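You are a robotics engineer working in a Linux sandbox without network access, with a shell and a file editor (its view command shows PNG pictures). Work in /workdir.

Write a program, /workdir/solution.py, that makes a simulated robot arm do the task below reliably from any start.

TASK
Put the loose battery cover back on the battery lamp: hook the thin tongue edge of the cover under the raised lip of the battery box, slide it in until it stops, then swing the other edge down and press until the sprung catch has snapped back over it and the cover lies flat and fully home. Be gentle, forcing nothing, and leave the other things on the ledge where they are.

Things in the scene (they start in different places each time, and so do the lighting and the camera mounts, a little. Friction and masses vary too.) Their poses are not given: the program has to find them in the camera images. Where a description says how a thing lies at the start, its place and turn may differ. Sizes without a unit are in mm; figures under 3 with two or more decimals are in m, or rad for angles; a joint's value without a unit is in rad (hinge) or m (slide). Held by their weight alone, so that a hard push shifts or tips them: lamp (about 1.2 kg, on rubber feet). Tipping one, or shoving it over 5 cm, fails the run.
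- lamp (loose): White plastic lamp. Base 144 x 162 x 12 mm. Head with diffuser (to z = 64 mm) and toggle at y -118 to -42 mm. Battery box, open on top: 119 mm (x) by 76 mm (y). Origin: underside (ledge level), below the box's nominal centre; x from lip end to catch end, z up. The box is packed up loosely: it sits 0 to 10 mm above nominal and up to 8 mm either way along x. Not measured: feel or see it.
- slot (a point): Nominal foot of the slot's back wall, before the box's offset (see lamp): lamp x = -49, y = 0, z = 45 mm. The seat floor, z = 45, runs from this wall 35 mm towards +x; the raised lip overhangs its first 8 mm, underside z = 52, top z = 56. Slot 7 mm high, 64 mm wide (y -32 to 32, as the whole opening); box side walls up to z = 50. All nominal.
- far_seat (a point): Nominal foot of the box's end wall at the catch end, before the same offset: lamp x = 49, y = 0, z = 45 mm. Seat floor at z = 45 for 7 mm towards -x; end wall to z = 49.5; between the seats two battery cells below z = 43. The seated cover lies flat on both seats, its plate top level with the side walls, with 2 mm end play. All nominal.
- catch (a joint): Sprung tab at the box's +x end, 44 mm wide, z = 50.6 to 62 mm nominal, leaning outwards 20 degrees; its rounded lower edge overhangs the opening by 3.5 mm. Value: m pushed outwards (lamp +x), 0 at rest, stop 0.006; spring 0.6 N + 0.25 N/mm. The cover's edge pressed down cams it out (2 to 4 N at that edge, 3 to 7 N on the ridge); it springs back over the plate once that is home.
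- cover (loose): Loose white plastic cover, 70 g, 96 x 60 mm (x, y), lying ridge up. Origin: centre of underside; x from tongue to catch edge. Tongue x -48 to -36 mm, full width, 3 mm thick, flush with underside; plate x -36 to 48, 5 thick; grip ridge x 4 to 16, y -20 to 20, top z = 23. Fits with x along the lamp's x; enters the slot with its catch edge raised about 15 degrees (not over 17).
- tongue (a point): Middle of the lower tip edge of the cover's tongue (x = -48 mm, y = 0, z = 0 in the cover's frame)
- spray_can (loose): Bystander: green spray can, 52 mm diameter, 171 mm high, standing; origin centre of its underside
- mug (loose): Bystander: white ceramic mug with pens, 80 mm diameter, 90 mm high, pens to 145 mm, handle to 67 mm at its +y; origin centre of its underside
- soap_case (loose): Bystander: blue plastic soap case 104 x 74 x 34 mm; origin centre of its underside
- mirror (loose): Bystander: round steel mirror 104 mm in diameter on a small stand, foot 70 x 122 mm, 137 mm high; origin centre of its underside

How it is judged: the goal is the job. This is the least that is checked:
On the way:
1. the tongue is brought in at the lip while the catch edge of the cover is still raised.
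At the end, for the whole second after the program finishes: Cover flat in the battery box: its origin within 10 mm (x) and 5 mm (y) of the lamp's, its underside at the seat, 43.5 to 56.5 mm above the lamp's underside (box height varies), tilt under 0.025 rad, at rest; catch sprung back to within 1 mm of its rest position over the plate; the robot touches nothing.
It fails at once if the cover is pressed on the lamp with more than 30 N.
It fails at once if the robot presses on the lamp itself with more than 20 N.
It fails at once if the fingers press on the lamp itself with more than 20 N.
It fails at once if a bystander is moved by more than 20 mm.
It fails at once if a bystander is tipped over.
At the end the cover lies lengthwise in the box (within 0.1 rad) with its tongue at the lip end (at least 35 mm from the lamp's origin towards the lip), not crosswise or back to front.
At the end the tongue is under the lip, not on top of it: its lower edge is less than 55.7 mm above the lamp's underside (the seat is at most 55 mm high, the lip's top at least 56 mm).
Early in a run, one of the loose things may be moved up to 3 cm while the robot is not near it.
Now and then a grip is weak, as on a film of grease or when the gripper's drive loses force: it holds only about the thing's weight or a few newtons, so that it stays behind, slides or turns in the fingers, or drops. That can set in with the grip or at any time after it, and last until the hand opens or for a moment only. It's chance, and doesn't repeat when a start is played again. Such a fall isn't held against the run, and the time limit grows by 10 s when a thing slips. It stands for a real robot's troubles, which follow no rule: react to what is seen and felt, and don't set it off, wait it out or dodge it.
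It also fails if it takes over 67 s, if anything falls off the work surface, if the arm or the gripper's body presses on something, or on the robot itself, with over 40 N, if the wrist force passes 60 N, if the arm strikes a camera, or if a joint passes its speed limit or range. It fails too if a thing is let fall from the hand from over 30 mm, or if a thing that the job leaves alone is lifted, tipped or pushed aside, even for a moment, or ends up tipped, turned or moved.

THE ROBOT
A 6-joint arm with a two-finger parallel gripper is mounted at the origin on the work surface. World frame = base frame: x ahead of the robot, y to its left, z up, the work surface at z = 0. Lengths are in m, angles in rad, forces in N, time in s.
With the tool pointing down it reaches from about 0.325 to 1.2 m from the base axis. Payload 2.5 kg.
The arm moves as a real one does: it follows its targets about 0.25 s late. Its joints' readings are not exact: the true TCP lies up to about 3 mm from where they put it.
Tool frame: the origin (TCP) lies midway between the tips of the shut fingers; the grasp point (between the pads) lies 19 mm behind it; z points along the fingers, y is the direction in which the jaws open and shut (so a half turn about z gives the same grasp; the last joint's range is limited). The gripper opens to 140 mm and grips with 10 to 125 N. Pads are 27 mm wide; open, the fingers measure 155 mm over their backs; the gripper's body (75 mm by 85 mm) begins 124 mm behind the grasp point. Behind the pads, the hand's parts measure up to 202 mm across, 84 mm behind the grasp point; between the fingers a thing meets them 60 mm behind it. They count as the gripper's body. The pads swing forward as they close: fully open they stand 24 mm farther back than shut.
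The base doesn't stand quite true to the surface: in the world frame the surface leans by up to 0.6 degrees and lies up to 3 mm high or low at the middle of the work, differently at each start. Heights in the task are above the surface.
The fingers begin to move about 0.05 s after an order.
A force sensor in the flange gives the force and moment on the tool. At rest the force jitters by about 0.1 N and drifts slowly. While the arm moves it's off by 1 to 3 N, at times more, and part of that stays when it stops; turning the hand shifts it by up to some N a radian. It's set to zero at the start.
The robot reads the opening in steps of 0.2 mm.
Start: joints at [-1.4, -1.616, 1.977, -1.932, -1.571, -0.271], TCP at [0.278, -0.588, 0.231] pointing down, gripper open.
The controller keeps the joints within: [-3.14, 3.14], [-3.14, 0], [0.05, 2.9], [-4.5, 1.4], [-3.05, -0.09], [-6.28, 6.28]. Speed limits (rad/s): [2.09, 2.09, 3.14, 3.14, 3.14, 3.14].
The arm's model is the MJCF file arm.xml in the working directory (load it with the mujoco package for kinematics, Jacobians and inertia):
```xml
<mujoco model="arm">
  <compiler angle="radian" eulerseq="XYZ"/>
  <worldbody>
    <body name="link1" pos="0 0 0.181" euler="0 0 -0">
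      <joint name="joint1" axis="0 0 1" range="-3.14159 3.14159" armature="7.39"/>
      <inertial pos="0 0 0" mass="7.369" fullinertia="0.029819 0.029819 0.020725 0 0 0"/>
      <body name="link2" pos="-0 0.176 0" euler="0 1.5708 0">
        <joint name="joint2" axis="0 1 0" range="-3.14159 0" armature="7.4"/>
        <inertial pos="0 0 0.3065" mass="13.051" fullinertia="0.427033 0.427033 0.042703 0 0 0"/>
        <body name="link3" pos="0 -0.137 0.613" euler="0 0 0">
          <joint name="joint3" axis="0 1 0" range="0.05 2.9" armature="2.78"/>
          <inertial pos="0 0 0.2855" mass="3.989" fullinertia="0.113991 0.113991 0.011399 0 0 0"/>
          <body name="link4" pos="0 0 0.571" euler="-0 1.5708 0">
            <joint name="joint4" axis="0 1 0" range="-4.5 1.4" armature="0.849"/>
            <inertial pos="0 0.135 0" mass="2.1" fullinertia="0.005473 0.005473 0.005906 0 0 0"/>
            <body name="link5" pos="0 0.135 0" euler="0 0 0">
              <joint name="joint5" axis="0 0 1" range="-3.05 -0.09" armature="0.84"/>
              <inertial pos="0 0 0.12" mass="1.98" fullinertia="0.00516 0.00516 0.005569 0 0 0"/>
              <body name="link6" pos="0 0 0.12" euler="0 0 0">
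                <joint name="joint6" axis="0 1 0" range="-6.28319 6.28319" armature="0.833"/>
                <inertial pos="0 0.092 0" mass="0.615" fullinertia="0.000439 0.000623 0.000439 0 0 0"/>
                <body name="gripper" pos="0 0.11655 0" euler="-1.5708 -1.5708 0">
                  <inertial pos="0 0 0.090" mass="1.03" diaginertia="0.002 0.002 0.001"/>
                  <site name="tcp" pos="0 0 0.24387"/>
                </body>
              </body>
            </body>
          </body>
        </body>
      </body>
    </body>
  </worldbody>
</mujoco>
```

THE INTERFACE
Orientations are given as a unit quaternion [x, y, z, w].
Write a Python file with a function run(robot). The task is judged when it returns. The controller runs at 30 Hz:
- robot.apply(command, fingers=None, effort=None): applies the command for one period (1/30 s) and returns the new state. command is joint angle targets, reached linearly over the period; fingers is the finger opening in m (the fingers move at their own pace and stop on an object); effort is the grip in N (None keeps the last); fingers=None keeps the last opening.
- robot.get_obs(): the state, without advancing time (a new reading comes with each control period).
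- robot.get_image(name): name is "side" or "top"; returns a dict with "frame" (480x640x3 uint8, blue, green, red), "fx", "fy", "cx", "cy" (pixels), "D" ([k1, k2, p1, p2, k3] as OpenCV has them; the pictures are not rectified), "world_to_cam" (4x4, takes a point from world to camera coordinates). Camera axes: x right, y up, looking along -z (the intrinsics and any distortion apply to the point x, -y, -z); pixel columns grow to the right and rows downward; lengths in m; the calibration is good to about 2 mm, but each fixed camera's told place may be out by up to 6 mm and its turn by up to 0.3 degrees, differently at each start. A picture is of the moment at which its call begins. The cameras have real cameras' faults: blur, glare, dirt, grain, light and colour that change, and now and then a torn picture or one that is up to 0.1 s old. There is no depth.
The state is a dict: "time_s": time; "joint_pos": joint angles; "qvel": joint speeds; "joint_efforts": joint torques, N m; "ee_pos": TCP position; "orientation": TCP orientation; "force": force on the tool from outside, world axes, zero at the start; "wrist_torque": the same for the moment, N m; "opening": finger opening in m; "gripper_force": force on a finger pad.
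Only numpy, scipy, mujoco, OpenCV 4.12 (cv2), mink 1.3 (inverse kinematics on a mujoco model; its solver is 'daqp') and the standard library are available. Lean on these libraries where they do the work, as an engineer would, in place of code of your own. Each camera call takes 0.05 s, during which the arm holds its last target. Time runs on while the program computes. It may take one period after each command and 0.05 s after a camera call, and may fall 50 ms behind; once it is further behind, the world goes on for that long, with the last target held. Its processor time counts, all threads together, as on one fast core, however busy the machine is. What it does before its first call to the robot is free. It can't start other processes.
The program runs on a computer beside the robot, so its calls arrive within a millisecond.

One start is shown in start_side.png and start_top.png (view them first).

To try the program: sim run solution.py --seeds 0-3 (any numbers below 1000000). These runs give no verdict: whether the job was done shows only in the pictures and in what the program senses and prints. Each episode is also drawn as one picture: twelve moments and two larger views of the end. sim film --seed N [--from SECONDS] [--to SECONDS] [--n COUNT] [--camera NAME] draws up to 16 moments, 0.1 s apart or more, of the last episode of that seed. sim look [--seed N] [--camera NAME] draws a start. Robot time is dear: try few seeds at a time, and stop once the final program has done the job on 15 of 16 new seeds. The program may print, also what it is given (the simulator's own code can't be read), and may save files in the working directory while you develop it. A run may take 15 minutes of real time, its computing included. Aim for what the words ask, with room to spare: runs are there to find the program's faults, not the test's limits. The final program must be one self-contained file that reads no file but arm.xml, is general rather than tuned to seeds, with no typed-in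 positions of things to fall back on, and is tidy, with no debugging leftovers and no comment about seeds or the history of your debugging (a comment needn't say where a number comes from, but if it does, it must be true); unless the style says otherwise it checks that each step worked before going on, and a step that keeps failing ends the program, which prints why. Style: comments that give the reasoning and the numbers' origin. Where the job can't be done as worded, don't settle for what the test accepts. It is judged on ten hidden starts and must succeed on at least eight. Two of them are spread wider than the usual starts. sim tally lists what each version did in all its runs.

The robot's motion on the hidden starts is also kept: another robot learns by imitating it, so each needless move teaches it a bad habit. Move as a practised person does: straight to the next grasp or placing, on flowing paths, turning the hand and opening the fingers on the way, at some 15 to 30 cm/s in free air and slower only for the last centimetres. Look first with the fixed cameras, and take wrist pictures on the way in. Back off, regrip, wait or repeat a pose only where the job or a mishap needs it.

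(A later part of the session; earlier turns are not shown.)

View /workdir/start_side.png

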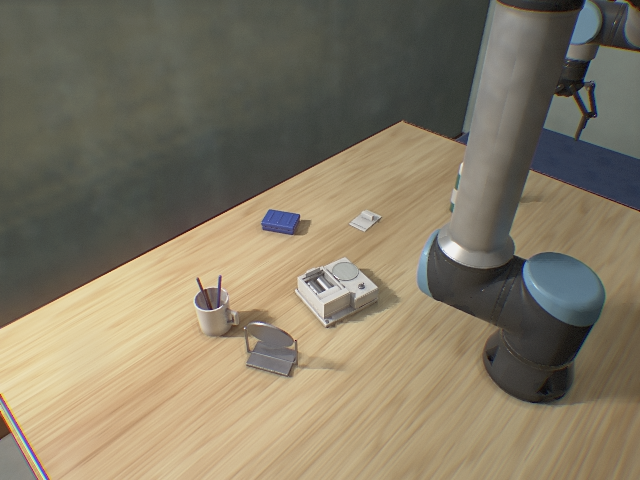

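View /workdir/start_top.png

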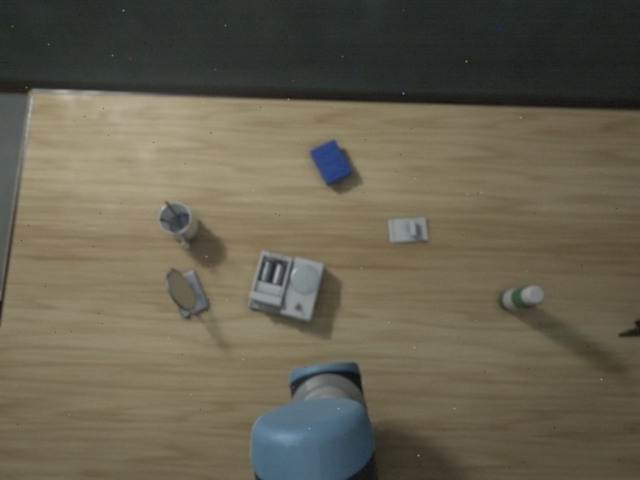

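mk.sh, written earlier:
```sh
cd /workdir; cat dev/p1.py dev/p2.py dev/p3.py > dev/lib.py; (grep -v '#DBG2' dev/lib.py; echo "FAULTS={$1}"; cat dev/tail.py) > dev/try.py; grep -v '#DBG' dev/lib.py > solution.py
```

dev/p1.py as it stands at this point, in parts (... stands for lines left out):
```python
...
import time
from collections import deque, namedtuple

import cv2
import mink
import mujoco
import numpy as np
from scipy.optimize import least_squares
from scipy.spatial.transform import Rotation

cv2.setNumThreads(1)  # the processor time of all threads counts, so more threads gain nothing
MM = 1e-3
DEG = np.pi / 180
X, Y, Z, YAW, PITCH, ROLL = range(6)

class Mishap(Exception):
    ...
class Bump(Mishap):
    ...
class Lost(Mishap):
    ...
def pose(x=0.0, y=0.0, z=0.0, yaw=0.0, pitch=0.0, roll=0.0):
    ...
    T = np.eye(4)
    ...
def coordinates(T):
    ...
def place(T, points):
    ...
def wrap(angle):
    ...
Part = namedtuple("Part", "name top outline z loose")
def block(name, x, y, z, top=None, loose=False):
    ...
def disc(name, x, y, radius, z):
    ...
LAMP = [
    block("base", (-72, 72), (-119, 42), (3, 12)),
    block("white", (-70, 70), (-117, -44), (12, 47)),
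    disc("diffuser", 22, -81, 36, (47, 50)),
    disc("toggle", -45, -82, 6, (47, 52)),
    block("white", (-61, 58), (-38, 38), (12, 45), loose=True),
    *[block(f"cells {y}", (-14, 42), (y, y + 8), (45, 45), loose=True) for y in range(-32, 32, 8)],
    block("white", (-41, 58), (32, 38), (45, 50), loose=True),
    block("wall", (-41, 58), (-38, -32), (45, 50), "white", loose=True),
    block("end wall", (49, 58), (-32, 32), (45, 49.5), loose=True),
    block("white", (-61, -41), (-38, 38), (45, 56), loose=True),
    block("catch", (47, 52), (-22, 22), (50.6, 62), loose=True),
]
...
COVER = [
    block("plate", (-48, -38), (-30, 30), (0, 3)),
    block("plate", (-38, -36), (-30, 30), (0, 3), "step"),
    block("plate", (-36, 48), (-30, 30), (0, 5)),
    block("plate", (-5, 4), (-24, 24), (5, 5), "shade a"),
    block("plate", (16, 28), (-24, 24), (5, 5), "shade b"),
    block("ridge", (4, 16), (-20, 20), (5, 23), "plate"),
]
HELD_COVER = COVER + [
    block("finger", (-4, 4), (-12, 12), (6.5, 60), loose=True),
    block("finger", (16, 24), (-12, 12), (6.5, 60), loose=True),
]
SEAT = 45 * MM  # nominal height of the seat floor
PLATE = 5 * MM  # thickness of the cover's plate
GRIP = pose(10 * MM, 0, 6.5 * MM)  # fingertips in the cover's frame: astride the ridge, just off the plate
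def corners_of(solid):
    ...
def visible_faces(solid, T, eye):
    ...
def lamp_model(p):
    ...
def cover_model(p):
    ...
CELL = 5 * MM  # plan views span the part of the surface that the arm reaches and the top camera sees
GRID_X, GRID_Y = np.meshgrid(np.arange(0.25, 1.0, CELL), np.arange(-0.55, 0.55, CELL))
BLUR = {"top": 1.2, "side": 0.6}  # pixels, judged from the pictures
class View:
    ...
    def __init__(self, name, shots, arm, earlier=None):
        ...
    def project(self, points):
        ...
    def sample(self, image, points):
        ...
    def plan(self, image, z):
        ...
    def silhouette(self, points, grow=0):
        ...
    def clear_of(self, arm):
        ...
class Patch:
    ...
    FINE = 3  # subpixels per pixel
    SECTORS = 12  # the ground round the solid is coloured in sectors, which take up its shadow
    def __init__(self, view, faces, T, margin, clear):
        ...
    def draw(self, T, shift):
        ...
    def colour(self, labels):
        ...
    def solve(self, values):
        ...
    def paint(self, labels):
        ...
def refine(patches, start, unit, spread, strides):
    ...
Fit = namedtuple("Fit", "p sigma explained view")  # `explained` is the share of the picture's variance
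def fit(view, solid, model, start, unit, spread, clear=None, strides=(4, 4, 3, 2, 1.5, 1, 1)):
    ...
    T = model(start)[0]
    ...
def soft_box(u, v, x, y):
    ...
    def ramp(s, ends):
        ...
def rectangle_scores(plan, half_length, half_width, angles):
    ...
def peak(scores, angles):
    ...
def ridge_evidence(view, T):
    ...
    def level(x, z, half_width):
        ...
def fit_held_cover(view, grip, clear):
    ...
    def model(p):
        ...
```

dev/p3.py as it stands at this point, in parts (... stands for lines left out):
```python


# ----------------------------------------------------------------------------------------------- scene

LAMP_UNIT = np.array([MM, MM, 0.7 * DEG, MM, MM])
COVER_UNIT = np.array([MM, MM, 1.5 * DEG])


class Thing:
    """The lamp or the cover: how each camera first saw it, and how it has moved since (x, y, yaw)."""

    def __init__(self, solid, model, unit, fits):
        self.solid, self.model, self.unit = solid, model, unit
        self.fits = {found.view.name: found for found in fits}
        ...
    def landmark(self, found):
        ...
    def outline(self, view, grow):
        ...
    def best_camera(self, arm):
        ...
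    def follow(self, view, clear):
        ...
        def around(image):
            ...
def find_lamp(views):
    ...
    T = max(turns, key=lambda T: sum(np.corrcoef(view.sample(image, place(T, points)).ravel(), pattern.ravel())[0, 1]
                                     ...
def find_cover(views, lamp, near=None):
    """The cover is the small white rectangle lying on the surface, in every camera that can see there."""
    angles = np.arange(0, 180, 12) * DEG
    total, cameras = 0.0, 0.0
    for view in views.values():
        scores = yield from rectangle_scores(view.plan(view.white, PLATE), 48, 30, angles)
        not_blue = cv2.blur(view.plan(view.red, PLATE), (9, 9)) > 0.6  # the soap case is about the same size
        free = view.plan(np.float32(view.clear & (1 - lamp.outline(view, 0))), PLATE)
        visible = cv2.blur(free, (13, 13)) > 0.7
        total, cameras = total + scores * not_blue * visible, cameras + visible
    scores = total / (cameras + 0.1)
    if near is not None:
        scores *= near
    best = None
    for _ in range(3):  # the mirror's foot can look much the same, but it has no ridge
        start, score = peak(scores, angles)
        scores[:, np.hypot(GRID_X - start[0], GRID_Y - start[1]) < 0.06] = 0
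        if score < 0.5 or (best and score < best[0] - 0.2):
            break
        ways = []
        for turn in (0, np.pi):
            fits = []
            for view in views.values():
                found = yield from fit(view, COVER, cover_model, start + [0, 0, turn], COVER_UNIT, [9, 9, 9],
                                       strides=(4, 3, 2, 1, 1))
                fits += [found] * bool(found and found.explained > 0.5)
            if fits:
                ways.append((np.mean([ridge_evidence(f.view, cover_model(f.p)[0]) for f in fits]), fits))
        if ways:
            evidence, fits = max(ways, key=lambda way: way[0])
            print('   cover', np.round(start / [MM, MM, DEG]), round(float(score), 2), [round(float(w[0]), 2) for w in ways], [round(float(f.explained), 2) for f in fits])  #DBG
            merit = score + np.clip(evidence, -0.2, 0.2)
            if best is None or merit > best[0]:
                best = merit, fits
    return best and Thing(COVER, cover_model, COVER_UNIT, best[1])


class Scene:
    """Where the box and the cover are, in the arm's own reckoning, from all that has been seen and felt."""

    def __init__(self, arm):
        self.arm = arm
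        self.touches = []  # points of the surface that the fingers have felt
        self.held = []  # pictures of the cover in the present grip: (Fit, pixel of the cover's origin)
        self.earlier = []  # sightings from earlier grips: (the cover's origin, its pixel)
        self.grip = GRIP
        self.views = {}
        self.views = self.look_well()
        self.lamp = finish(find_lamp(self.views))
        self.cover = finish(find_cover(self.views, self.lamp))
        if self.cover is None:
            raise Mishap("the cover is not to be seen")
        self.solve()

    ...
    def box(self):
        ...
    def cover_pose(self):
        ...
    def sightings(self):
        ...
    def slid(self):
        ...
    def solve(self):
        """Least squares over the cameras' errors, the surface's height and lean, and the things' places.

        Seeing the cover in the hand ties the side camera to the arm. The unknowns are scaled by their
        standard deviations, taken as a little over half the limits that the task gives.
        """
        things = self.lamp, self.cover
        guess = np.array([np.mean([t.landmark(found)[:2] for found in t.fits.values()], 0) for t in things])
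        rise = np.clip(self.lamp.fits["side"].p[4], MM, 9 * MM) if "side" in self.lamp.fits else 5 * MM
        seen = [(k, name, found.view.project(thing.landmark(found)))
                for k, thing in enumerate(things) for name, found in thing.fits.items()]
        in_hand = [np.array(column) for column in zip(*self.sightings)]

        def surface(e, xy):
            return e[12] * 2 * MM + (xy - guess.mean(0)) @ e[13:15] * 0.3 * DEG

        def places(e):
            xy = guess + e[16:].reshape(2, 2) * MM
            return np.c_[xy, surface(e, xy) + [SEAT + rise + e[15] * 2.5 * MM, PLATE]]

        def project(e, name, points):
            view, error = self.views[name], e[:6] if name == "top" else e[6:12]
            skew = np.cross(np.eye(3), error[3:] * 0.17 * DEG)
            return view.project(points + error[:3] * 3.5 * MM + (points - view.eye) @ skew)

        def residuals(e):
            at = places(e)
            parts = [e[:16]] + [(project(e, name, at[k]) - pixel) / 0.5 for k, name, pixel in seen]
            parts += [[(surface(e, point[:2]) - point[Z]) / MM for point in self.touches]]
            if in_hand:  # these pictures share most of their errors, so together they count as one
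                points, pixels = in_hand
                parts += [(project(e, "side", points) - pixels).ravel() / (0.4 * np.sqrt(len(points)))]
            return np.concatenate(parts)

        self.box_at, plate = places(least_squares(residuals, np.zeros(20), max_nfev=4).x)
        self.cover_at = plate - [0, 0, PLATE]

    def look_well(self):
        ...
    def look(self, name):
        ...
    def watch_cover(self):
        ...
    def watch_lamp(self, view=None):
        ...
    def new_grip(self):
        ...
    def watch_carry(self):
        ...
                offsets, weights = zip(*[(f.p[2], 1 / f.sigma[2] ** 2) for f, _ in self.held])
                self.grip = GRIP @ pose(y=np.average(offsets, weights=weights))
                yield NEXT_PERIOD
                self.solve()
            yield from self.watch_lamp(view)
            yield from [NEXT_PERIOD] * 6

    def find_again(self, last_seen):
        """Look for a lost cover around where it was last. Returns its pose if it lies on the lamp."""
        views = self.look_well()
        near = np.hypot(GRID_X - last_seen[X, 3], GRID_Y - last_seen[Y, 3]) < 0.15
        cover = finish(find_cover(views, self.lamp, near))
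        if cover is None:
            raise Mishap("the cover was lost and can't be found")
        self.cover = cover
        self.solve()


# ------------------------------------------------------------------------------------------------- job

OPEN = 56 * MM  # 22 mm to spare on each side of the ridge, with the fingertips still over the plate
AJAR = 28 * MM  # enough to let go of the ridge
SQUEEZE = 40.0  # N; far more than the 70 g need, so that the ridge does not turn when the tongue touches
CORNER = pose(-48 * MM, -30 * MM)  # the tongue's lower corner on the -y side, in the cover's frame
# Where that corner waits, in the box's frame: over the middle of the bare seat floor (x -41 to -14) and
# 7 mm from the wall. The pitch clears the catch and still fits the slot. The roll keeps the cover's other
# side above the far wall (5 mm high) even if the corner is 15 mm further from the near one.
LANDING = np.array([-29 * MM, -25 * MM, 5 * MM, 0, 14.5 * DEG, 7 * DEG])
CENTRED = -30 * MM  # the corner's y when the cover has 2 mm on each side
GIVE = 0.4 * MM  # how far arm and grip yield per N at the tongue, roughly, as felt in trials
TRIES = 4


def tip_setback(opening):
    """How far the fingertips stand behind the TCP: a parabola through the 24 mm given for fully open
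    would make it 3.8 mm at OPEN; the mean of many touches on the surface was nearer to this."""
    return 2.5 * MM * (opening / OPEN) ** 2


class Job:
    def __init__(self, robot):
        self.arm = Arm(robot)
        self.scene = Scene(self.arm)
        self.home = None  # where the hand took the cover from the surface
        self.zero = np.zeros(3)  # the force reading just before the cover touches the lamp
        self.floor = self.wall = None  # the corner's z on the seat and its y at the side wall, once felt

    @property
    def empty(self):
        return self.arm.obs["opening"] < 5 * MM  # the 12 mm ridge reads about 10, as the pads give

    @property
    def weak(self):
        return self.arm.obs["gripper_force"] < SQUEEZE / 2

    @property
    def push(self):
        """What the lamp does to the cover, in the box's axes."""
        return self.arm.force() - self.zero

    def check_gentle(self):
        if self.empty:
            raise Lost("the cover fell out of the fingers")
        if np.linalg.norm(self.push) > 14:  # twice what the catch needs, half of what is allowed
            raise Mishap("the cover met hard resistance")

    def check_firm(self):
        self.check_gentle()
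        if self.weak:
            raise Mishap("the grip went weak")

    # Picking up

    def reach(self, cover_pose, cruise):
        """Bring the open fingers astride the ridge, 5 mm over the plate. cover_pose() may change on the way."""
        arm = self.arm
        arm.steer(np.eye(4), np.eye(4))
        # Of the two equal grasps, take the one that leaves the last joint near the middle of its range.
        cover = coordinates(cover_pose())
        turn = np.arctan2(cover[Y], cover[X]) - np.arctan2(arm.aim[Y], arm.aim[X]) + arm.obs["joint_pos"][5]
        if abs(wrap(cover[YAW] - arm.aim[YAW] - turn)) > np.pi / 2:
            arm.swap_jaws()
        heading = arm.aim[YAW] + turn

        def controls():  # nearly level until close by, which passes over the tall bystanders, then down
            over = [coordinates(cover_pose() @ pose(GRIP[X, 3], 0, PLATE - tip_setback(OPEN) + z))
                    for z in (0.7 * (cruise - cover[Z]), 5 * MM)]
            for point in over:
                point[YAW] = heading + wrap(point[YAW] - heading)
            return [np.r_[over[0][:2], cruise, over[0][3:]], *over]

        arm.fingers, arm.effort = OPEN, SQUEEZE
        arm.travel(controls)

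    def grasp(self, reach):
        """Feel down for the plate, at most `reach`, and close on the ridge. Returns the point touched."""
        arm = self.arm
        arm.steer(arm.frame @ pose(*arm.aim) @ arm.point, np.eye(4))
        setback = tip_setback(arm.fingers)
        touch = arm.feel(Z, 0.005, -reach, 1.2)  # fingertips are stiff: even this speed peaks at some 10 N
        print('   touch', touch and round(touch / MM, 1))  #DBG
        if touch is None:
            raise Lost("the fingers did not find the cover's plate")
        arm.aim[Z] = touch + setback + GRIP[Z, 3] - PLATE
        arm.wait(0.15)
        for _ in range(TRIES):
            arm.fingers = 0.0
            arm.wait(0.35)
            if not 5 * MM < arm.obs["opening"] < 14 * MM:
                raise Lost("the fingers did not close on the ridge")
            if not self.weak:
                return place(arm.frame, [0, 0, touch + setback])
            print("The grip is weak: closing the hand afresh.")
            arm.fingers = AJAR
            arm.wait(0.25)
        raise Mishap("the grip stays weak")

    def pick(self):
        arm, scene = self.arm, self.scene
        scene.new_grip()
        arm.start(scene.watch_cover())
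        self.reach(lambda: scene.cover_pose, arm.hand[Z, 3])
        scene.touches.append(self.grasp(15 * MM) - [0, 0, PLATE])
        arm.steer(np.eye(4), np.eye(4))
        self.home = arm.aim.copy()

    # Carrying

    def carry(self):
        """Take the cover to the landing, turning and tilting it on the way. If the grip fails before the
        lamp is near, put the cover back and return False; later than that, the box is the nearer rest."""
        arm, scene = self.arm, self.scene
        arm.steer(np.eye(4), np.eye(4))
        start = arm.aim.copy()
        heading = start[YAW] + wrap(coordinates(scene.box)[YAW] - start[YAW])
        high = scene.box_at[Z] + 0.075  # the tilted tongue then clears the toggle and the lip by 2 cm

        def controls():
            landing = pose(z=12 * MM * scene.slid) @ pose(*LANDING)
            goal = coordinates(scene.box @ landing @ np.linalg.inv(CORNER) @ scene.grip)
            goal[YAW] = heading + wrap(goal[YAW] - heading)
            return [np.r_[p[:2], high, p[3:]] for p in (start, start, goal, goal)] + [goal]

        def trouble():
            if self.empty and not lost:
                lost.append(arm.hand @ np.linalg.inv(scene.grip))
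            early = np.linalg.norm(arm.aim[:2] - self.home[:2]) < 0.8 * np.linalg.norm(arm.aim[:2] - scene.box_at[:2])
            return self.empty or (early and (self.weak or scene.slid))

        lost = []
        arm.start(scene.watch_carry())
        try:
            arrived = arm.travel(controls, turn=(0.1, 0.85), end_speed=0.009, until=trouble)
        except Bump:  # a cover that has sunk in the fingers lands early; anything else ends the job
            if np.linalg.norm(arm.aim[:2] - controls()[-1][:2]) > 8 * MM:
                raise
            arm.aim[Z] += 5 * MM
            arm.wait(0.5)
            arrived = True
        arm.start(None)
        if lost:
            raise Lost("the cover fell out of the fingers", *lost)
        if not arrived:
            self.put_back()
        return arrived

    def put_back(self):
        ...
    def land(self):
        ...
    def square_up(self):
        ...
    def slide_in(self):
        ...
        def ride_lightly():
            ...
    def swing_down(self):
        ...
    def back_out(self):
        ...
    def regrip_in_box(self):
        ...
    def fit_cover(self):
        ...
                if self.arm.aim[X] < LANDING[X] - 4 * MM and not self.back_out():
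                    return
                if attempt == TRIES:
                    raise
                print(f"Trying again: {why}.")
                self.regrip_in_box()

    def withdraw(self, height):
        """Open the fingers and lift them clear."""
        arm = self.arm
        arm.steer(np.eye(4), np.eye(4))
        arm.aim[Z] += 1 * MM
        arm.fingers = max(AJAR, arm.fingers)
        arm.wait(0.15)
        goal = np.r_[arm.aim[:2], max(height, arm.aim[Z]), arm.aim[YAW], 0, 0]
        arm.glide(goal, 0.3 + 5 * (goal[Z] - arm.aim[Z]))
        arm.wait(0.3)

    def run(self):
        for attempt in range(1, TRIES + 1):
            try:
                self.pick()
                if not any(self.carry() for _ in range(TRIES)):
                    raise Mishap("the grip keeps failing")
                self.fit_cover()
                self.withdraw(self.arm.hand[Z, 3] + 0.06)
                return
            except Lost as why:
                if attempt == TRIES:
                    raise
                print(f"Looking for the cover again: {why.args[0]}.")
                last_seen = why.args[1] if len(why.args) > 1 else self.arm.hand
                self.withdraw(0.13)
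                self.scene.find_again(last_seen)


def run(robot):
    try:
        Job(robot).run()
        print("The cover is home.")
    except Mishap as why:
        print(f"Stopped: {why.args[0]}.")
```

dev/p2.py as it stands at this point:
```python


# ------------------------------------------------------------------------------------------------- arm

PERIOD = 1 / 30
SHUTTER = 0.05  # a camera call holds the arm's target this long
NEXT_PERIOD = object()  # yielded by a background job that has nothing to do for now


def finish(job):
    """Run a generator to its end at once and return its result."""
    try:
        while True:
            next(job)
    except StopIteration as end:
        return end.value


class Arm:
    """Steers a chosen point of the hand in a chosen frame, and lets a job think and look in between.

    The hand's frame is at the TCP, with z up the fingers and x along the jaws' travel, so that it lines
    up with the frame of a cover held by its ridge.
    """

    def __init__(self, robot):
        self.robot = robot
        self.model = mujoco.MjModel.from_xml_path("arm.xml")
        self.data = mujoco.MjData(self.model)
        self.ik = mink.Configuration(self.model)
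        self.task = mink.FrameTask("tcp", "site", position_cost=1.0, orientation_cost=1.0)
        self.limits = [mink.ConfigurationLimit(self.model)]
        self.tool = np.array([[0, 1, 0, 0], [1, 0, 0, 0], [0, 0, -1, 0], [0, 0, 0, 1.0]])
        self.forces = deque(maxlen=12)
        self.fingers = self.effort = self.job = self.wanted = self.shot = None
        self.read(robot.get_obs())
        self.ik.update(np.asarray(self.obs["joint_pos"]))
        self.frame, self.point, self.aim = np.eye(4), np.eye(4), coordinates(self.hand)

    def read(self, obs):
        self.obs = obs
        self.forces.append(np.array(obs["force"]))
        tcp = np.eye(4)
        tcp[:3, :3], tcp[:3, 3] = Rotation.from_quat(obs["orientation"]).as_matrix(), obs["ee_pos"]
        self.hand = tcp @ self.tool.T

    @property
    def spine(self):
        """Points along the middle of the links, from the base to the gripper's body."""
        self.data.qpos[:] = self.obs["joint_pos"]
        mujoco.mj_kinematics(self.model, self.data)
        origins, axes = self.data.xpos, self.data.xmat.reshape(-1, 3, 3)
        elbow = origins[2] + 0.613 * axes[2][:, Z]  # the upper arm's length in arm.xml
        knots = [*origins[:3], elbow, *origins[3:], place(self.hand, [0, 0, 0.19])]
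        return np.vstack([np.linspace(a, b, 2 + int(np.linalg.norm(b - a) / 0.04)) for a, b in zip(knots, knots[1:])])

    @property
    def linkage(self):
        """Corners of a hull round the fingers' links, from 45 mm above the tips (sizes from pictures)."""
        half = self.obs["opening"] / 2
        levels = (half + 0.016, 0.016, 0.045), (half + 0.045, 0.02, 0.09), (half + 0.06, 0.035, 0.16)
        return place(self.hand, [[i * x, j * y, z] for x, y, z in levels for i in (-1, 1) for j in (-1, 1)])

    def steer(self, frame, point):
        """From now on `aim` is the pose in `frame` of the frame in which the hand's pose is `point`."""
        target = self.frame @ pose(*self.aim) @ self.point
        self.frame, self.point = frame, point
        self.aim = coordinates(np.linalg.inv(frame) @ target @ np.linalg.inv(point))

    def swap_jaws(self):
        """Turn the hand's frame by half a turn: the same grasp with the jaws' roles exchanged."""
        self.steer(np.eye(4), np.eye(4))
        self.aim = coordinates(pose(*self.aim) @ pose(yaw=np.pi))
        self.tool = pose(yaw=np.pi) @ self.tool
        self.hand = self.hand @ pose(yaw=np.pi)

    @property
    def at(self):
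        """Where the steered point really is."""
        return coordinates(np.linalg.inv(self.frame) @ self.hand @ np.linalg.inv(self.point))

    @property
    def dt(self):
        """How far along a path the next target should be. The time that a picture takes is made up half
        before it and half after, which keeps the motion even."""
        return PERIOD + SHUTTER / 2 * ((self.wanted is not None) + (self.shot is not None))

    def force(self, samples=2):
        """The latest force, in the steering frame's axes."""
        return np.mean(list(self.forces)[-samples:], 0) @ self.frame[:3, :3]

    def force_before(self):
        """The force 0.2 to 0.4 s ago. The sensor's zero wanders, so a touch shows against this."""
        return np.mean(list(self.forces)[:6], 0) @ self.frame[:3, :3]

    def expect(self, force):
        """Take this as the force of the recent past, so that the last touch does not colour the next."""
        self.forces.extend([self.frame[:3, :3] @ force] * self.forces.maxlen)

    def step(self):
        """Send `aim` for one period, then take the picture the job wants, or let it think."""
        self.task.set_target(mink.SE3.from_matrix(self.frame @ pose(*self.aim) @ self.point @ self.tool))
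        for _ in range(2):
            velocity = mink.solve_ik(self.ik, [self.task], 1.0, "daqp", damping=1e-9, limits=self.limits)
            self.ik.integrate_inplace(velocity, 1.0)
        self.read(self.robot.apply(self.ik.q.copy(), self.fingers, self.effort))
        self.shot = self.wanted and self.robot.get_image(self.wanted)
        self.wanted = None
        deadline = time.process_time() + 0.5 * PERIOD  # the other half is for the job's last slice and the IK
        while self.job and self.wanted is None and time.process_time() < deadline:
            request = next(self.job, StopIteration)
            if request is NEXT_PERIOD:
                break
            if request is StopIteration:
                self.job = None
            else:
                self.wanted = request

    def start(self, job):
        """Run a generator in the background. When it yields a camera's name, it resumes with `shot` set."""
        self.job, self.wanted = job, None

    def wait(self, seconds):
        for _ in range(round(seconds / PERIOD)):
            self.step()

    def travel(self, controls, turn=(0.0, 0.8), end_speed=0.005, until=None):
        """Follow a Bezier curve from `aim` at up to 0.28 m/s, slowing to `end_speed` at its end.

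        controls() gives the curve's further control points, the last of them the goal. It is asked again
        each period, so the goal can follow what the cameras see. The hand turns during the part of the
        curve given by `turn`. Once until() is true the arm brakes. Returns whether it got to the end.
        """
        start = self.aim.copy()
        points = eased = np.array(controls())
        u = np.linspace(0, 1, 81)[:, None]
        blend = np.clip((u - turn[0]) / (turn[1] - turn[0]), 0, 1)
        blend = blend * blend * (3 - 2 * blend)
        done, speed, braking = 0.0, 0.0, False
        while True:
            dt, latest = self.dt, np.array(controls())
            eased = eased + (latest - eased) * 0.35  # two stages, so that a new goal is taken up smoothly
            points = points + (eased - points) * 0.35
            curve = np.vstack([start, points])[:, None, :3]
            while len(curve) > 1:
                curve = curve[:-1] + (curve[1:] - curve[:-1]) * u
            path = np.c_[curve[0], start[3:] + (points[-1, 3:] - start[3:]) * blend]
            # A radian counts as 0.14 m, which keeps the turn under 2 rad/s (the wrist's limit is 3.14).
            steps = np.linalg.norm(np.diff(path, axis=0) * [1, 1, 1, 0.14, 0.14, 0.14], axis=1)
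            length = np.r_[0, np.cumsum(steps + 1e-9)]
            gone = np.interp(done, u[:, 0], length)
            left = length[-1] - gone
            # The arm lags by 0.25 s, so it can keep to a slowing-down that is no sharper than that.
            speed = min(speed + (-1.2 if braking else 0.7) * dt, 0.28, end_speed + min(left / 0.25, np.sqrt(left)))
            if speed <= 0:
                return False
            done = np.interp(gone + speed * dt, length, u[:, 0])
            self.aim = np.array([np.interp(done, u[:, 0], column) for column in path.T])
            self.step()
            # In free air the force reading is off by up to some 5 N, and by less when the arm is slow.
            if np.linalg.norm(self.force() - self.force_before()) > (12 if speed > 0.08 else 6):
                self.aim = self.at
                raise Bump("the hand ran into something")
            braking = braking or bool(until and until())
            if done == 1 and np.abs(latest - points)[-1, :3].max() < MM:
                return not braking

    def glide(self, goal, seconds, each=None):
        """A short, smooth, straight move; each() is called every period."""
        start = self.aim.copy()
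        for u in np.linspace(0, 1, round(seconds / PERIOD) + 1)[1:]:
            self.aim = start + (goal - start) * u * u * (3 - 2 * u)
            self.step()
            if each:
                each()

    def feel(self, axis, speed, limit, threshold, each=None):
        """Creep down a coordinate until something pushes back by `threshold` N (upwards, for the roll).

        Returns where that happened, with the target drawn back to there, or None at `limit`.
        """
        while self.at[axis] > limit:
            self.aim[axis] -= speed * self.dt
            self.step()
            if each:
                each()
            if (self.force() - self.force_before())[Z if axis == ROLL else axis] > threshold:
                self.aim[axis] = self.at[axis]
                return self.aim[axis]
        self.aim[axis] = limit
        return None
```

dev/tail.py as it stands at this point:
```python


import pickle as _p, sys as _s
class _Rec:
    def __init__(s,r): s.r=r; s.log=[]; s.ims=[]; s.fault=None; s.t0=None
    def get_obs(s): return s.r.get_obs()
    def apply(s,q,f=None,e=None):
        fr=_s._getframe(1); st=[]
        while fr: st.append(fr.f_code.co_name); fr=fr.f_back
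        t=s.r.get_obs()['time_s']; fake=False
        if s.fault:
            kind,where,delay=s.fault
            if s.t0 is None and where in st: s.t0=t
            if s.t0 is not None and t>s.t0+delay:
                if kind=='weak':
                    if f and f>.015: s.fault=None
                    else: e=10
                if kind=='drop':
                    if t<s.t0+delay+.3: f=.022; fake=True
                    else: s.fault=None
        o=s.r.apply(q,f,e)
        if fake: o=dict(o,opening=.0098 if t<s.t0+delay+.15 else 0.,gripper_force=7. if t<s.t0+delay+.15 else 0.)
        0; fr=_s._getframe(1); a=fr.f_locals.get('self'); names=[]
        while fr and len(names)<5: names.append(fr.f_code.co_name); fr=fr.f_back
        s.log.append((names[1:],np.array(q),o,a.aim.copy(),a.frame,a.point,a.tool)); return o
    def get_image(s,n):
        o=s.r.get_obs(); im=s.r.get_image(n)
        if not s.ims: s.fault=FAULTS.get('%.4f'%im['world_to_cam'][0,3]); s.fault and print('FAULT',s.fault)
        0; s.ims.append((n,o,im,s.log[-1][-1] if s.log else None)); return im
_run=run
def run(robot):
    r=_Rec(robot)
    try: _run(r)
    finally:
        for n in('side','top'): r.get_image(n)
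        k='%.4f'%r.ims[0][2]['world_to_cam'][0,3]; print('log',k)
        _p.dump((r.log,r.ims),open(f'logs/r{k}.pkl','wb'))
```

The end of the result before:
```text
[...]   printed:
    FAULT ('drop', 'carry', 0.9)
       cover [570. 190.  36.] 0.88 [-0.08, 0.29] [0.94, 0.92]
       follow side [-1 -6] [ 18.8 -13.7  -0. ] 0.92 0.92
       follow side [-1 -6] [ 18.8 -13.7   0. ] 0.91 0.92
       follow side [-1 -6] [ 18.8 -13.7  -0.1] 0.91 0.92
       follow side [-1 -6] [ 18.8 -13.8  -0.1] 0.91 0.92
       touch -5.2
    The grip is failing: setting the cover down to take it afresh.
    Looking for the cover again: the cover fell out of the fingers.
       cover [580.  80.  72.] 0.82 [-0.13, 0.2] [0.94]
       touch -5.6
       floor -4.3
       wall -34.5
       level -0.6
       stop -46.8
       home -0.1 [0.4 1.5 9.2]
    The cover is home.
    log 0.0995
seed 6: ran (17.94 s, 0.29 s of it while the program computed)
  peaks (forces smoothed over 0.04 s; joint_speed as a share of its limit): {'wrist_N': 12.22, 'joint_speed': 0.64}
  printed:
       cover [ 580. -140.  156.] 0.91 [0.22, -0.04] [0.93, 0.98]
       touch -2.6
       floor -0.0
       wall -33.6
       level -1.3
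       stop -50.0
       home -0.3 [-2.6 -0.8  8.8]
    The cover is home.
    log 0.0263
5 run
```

```bash
cd /workdir; python - <<'E'
s=open('dev/p1.py').read()
s=s.replace("from scipy.spatial.transform","from scipy.spatial import ConvexHull\nfrom scipy.spatial.transform")
open('dev/p1.py','w').write(s)
s=open('dev/p3.py').read()
s=s.replace('''class Scene:''','''def resting_pose(supports, x, y, yaw):
    """How a cover laid at (x, y, yaw) comes to rest: on the convex hull of the blocks' tops under it."""
    under = place(pose(x, y, 0, yaw), UNDERSIDE)[:, None, :2]
    low, high = supports
    heights = (((under > low[:, :2]) & (under < high[:, :2])).all(2) * high[:, Z]).max(1)
    planes = ConvexHull(np.vstack([np.c_[UNDERSIDE[:, :2], heights], [0, 0, -1]])).equations
    planes = planes[planes[:, Z] > 0]
    a, b, c, d = planes[np.argmin(-planes[:, 3] / planes[:, Z])]
    return np.array([x, y, -d / c, yaw, np.arctan(-a / c), np.arctan(-b / c)])


def find_cover_on_lamp(views, lamp, offset, guess):
    """The pose, in the lamp's frame, of a cover that fell on the lamp near `guess` (x, y, yaw), or None.

    White on white it shows no outline to search for. So resting poses are scored by how much they turn
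    white of what was not white in the first pictures, and the best are then fitted in both cameras at
    once, with the lamp drawn behind them. `offset` is that of the box.
    """
    cameras = []
    for name, first in lamp.fits.items():
        view, (T, shift) = views[name], lamp_model(np.r_[first.p[:3] + lamp.moved, first.p[3:]])
        slide = np.diff(view.project(lamp.landmark(first) + np.outer([0, 1], [*lamp.moved[:2], 0])), axis=0)
        before = cv2.warpAffine(cv2.merge([first.view.bright, first.view.white]), np.c_[np.eye(2), slide.T],
                                view.clear.shape[::-1])
        now = cv2.merge([view.bright, view.white])
        white = np.percentile(before[lamp.outline(view, -3) > 0], 70, axis=0)
        gain = np.minimum(np.abs(now - before).sum(2), 0.5) - np.minimum(np.abs(now - white).sum(2), 0.5)
        faces = [(n, shift(c) if loose else c, False) for n, c, loose in visible_faces(LAMP, T, view.eye)]
        cameras.append((view, T, np.float32(gain * view.clear), faces))

    blocks = np.array([corners_of([part]) [[0, -1]] * 0 for part in LAMP[:0]])
    spans = [corners_of([part]) + part.loose * offset for part in LAMP]
    supports = np.array([c.min(0) for c in spans]), np.array([c.max(0) for c in spans])
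    steps = np.arange(-48, 49, 8) * MM
    poses = [resting_pose(supports, guess[0] + x, guess[1] + y, guess[2] + turn)
             for x in steps for y in steps for turn in np.arange(-36, 37, 12) * DEG]
    poses = np.array([p for p in poses if np.hypot(p[PITCH], p[ROLL]) < 35 * DEG])
    if len(poses) == 0:
        return None
    scores = np.array([sum(view.sample(gain, place(T @ pose(*p), UNDERSIDE + [0, 0, PLATE])[None]).mean()
                           + 0.2 * ridge_evidence(view, T @ pose(*p)) for view, T, gain, _ in cameras) for p in poses])
    unit, results = np.array([MM, MM, MM, 1.5 * DEG, 1.5 * DEG, 2 * DEG]), []
    for _ in range(8):
        start = poses[scores.argmax()]
        scores[(np.abs(poses - start)[:, [X, Y, YAW]] < [10 * MM, 10 * MM, 15 * DEG]).all(1)] = -np.inf
        back, patches = np.linalg.inv(pose(*start)), []
        for view, T, _, faces in cameras:
            lying = [(n, place(pose(*start), c), True) for n, c, _ in visible_faces(COVER, T @ pose(*start), view.eye)]
            patches.append((Patch(view, faces + lying, T, 13, view.clear),
                            lambda p, T=T: (T, lambda c: place(pose(*p) @ back, c))))
        result = finish(refine(patches, start, unit, [8, 8, 3, 6, 3, 3], (4, 4, 3, 2, 1, 1)))
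        if result:
            evidence = np.mean([ridge_evidence(view, T @ pose(*result[0])) for view, T, _, _ in cameras])
            results.append((np.mean([patch.explained for patch, _ in patches]) + 0.2 * evidence, evidence, result[0]))
            print('   on lamp', np.round(start / [MM, MM, MM, DEG, DEG, DEG]), np.round(result[0] / [MM, MM, MM, DEG, DEG, DEG]), np.round(results[-1][:2], 3))  #DBG
    _, evidence, best = max(results, key=lambda result: result[0], default=(0, 0, None))
    return pose(*best) if evidence > 0.05 else None


class Scene:''').replace("    blocks = np.array([corners_of([part]) [[0, -1]] * 0 for part in LAMP[:0]])\n","")
s=s.replace('''COVER_UNIT = np.array([MM, MM, 1.5 * DEG])
''','''COVER_UNIT = np.array([MM, MM, 1.5 * DEG])
UNDERSIDE = np.array([[x, y, 0] for x in range(-48, 49, 4) for y in range(-30, 31, 4)]) * MM  # of the cover
''')
a=s.index('    def find_again(');b=s.index('# ------------------------------------------------------------------------------------------------- job')
s=s[:a]+'''    def find_on_surface(self, views, last_seen):
        """Look for a lost cover within 15 cm of where it was last; True if it lies on the surface."""
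        near = np.hypot(GRID_X - last_seen[X, 3], GRID_Y - last_seen[Y, 3]) < 0.15
        cover = finish(find_cover(views, self.lamp, near))
        if cover:
            self.cover = cover
            self.solve()
        return cover is not None

    def find_on_lamp(self, views, last_seen):
        """The world pose of a lost cover that lies on the lamp, or None."""
        offset = np.array([self.lamp.fits["top"].p[3], 0, self.rise])
        lamp = self.box @ pose(*-offset - [0, 0, SEAT])
        found = find_cover_on_lamp(views, self.lamp, offset, coordinates(np.linalg.inv(lamp) @ last_seen)[[X, Y, YAW]])
        return None if found is None else lamp @ found


'''+s[b:]
s=s.replace('''        rise = np.clip(self.lamp.fits["side"].p[4], MM, 9 * MM) if "side" in self.lamp.fits else 5 * MM
''','').replace("SEAT + rise +","SEAT + self.rise +")
s=s.replace('''            raise Mishap("the cover is not to be seen")
''','''            raise Mishap("the cover is not to be seen")
        self.rise = np.clip(self.lamp.fits["side"].p[4], MM, 9 * MM) if "side" in self.lamp.fits else 5 * MM
''')
s=s.replace("if best is None or merit > best[0]:","if merit > 0.7 and (best is None or merit > best[0]):")
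s=s.replace('''                self.pick()
                if not any''','''                if on_lamp is None:
                    self.pick()
                else:
                    self.pick_off_lamp(on_lamp)
                if not any''').replace('''    def run(self):
''','''    def find_again(self, last_seen):
        """Look for the lost cover. Returns its pose if it lies on the lamp, None if on the surface."""
        arm, scene = self.arm, self.scene
        arm.start(None)
        x, y = place(np.linalg.inv(scene.box), last_seen[:3, 3])[:2]
        if abs(x) > 0.1 or abs(y + 0.04) > 0.11:  # it fell beside the lamp, where the side camera will do
            self.withdraw(0.12)
            if scene.find_on_surface(scene.look_well(), last_seen):
                return None
        # Swung 0.4 rad to the right, at the height of the start, the arm hides the lamp from neither camera.
        self.withdraw(arm.hand[Z, 3], settle=False)
        goal = np.r_[place(pose(yaw=-0.4), scene.box_at)[:2], 0.23, arm.aim[YAW] - 0.4, 0, 0]
        over = np.r_[arm.aim[:2], goal[Z:]]
        arm.travel(lambda: [over, over, goal], turn=(0.3, 1.0), end_speed=0.05)
        arm.wait(0.3)
        views = scene.look_well()
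        if scene.find_on_surface(views, last_seen):
            return None
        on_lamp = scene.find_on_lamp(views, last_seen)
        if on_lamp is None:
            raise Mishap("the cover has fallen where it can't be found or taken by its ridge")
        return on_lamp

    def run(self):
        on_lamp = None
''').replace('''                last_seen = why.args[1] if len(why.args) > 1 else self.arm.hand
                self.withdraw(0.13)
                self.scene.find_again(last_seen)
''','''                on_lamp = self.find_again(self.last_seen)
''')
s=s.replace('''    def withdraw(self, height):''','''    def withdraw(self, height, settle=True):''').replace('''        goal = np.r_[arm.aim[:2], max(height, arm.aim[Z]), arm.aim[YAW], 0, 0]
        arm.glide(goal, 0.3 + 5 * (goal[Z] - arm.aim[Z]))
        arm.wait(0.3)
''','''        if height > arm.aim[Z]:
            arm.glide(np.r_[arm.aim[:2], height, arm.aim[YAW:]], 0.3 + 5 * (height - arm.aim[Z]))
            arm.wait(0.3)
''').replace("def withdraw(self, height, settle=True)","def withdraw(self, height)").replace("self.withdraw(arm.hand[Z, 3], settle=False)","self.withdraw(0)")
s=s.replace('''    # Carrying
''','''    def pick_off_lamp(self, cover_pose):
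        self.scene.new_grip()
        self.reach(lambda: cover_pose, self.arm.hand[Z, 3], 8 * MM)
        self.grasp(20 * MM)

    # Carrying
''').replace("def reach(self, cover_pose, cruise):","def reach(self, cover_pose, cruise, hover=5 * MM):").replace("(cruise - cover[Z]), 5 * MM)]","(cruise - cover[Z]), hover)]").replace("ridge, 5 mm over the plate.","ridge, `hover` over the plate.")
s=s.replace('''            if self.empty and not lost:
                lost.append(arm.hand @ np.linalg.inv(scene.grip))
''','').replace('''        lost = []
''','').replace('''        if lost:
            raise Lost("the cover fell out of the fingers", *lost)
''','''        if self.empty:
            raise Lost("the cover fell out of the fingers")
''').replace("self.last_seen)","self.arm.last_held @ np.linalg.inv(GRIP))").replace("why.args[0]","why")
open('dev/p3.py','w').write(s)
s=open('dev/p2.py').read()
s=s.replace('''        self.hand = tcp @ self.tool.T
''','''        self.hand = tcp @ self.tool.T
        if obs["opening"] > 5 * MM:
            self.last_held = self.hand  # where the hand was before the fingers shut on nothing
''')
open('dev/p2.py','w').write(s)
s=open('dev/tail.py').read()
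s=s.replace("else: e=10","else: weak=True").replace("fake=False","fake=weak=False").replace("        if fake:","        if weak: o=dict(o,gripper_force=7.)\n        if fake:")
open('dev/tail.py','w').write(s)
E
sh dev/mk.sh "'0.0954':('weak','carry',0.6),'0.0551':('weak','carry',1.6),'0.0158':('weak','square_up',0.9),'0.0995':('drop','carry',2.0),'0.0263':('drop','carry',2.0),'0.0098':('drop','carry',1.6)"; sim run dev/try.py --seeds 2-7 | grep -v -e drawn -e follow
```

```text
seed 2: ran (23.53 s, 0.32 s of it while the program computed)
  peaks (forces smoothed over 0.04 s; joint_speed as a share of its limit): {'wrist_N': 10.17, 'joint_speed': 0.31}
  printed:
    FAULT ('weak', 'carry', 0.6)
       cover [635. -95. 120.] 0.87 [-0.02, 0.27] [0.95, 0.96]
       touch -6.3
    The grip is failing: setting the cover down to take it afresh.
       touch -3.3
       floor 0.4
       wall -33.7
       level -1.3
       stop -54.1
       home 0.0 [-2.1 -1.6  9.8]
    The cover is home.
    log 0.0954
seed 3: ran (21.07 s, 0.28 s of it while the program computed)
  peaks (forces smoothed over 0.04 s; joint_speed as a share of its limit): {'wrist_N': 12.58, 'joint_speed': 0.38}
  printed:
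    FAULT ('weak', 'carry', 1.6)
       cover [595.  85.  12.] 0.89 [0.42, 0.02] [0.95, 0.95]
       touch -6.9
       floor -2.4
    Trying again: the grip went weak.
       touch -3.4
       floor -3.4
       wall -31.5
       level 0.4
       stop -48.2
       home 0.6 [-2.4  1.9 11.1]
    The cover is home.
    log 0.0551
seed 4: ran (26.05 s, 0.37 s of it while the program computed)
  peaks (forces smoothed over 0.04 s; joint_speed as a share of its limit): {'wrist_N': 9.06, 'joint_speed': 0.47}
  printed:
    FAULT ('weak', 'square_up', 0.9)
       cover [ 645. -160.   48.] 0.86 [0.33, -0.1] [0.93, 0.92]
       touch -1.8
       floor -0.0
    Trying again: the grip went weak.
       touch -5.4
       floor 1.7
       wall -25.9
       level 2.3
    Trying again: the tongue does not lie level between the walls.
       touch -5.1
       floor 0.1
       wall -28.8
       level -1.6
       stop -50.4
       home -0.0 [-1.5 -1.2  9.8]
    The cover is home.
    log 0.0158
seed 5: ran (26.24 s, 0.38 s of it while the program computed)
  peaks (forces smoothed over 0.04 s; joint_speed as a share of its limit): {'wrist_N': 12.52, 'joint_speed': 0.74}
  printed:
    FAULT ('drop', 'carry', 2.0)
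       cover [570. 190.  36.] 0.88 [-0.08, 0.29] [0.94, 0.92]
       touch -5.2
    Looking for the cover again: the cover fell out of the fingers.
       cover [ 580. -135.  168.] 0.62 [-0.09, 0.36] [0.93, 0.82]
       touch -7.4
       floor -3.4
       wall -33.5
       level -1.6
       stop -47.1
       home 0.0 [-0.   0.6  8.5]
    The cover is home.
    log 0.0995
seed 6: ran (25.71 s, 0.42 s of it while the program computed)
  peaks (forces smoothed over 0.04 s; joint_speed as a share of its limit): {'wrist_N': 14.46, 'joint_speed': 0.65}
  printed:
    FAULT ('drop', 'carry', 2.0)
       cover [ 580. -140.  156.] 0.91 [0.22, -0.04] [0.93, 0.98]
       touch -2.6
    Looking for the cover again: the cover fell out of the fingers.
       cover [535.  85.   0.] 0.55 [0.29, -0.12] [0.77]
       touch -3.6
       floor -0.6
       wall -33.5
       level -1.0
       stop -49.9
       home 0.1 [-2.9 -1.8  9.6]
    The cover is home.
    log 0.0263
seed 7: ran (28.97 s, 2.32 s of it while the program computed)
  peaks (forces smoothed over 0.04 s; joint_speed as a share of its limit): {'wrist_N': 12.33, 'joint_speed': 0.63}
  printed:
    FAULT ('drop', 'carry', 1.6)
       cover [595. 140. 144.] 0.88 [-0.04, 0.29] [0.95, 0.95]
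       touch -2.9
    Looking for the cover again: the cover fell out of the fingers.
       on lamp [17. 15. 62. -0.  9.  0.] [17. 10. 60. -1.  9.  1.] [0.944 0.351]
       on lamp [17. -1. 60. -0. 12.  0.] [16. 10. 60. -1.  9.  2.] [0.944 0.354]
       on lamp [-7. 15. 58. -0. -4.  0.] [-4. 10. 55.  4. -6.  3.] [0.867 0.19 ]
       on lamp [  9.   7.  64. -24.   3.   1.] [15. 10. 61. -3.  8.  3.] [0.923 0.356]
       on lamp [17. 15. 61. 24. 12. -2.] [15. 12. 61.  5.  9.  6.] [0.918 0.333]
       on lamp [-7. -1. 56. -0. -7. -0.] [ -8.   8.  55.  -0. -10.   4.] [0.85  0.135]
       on lamp [ -7.  15.  58. -24.  -9.   1.] [ -8.  11.  56.  -7. -13.  10.] [0.816 0.003]
       on lamp [17. -1. 61. 24.  9. -6.] [15.  7. 60.  3.  8.  3.] [0.912 0.33 ]
       touch -7.9
       floor -4.2
       wall -35.7
       level 0.0
       stop -47.5
       home 0.1 [-2.6  0.3  9.4]
    The cover is home.
    log 0.0098
6 run
```

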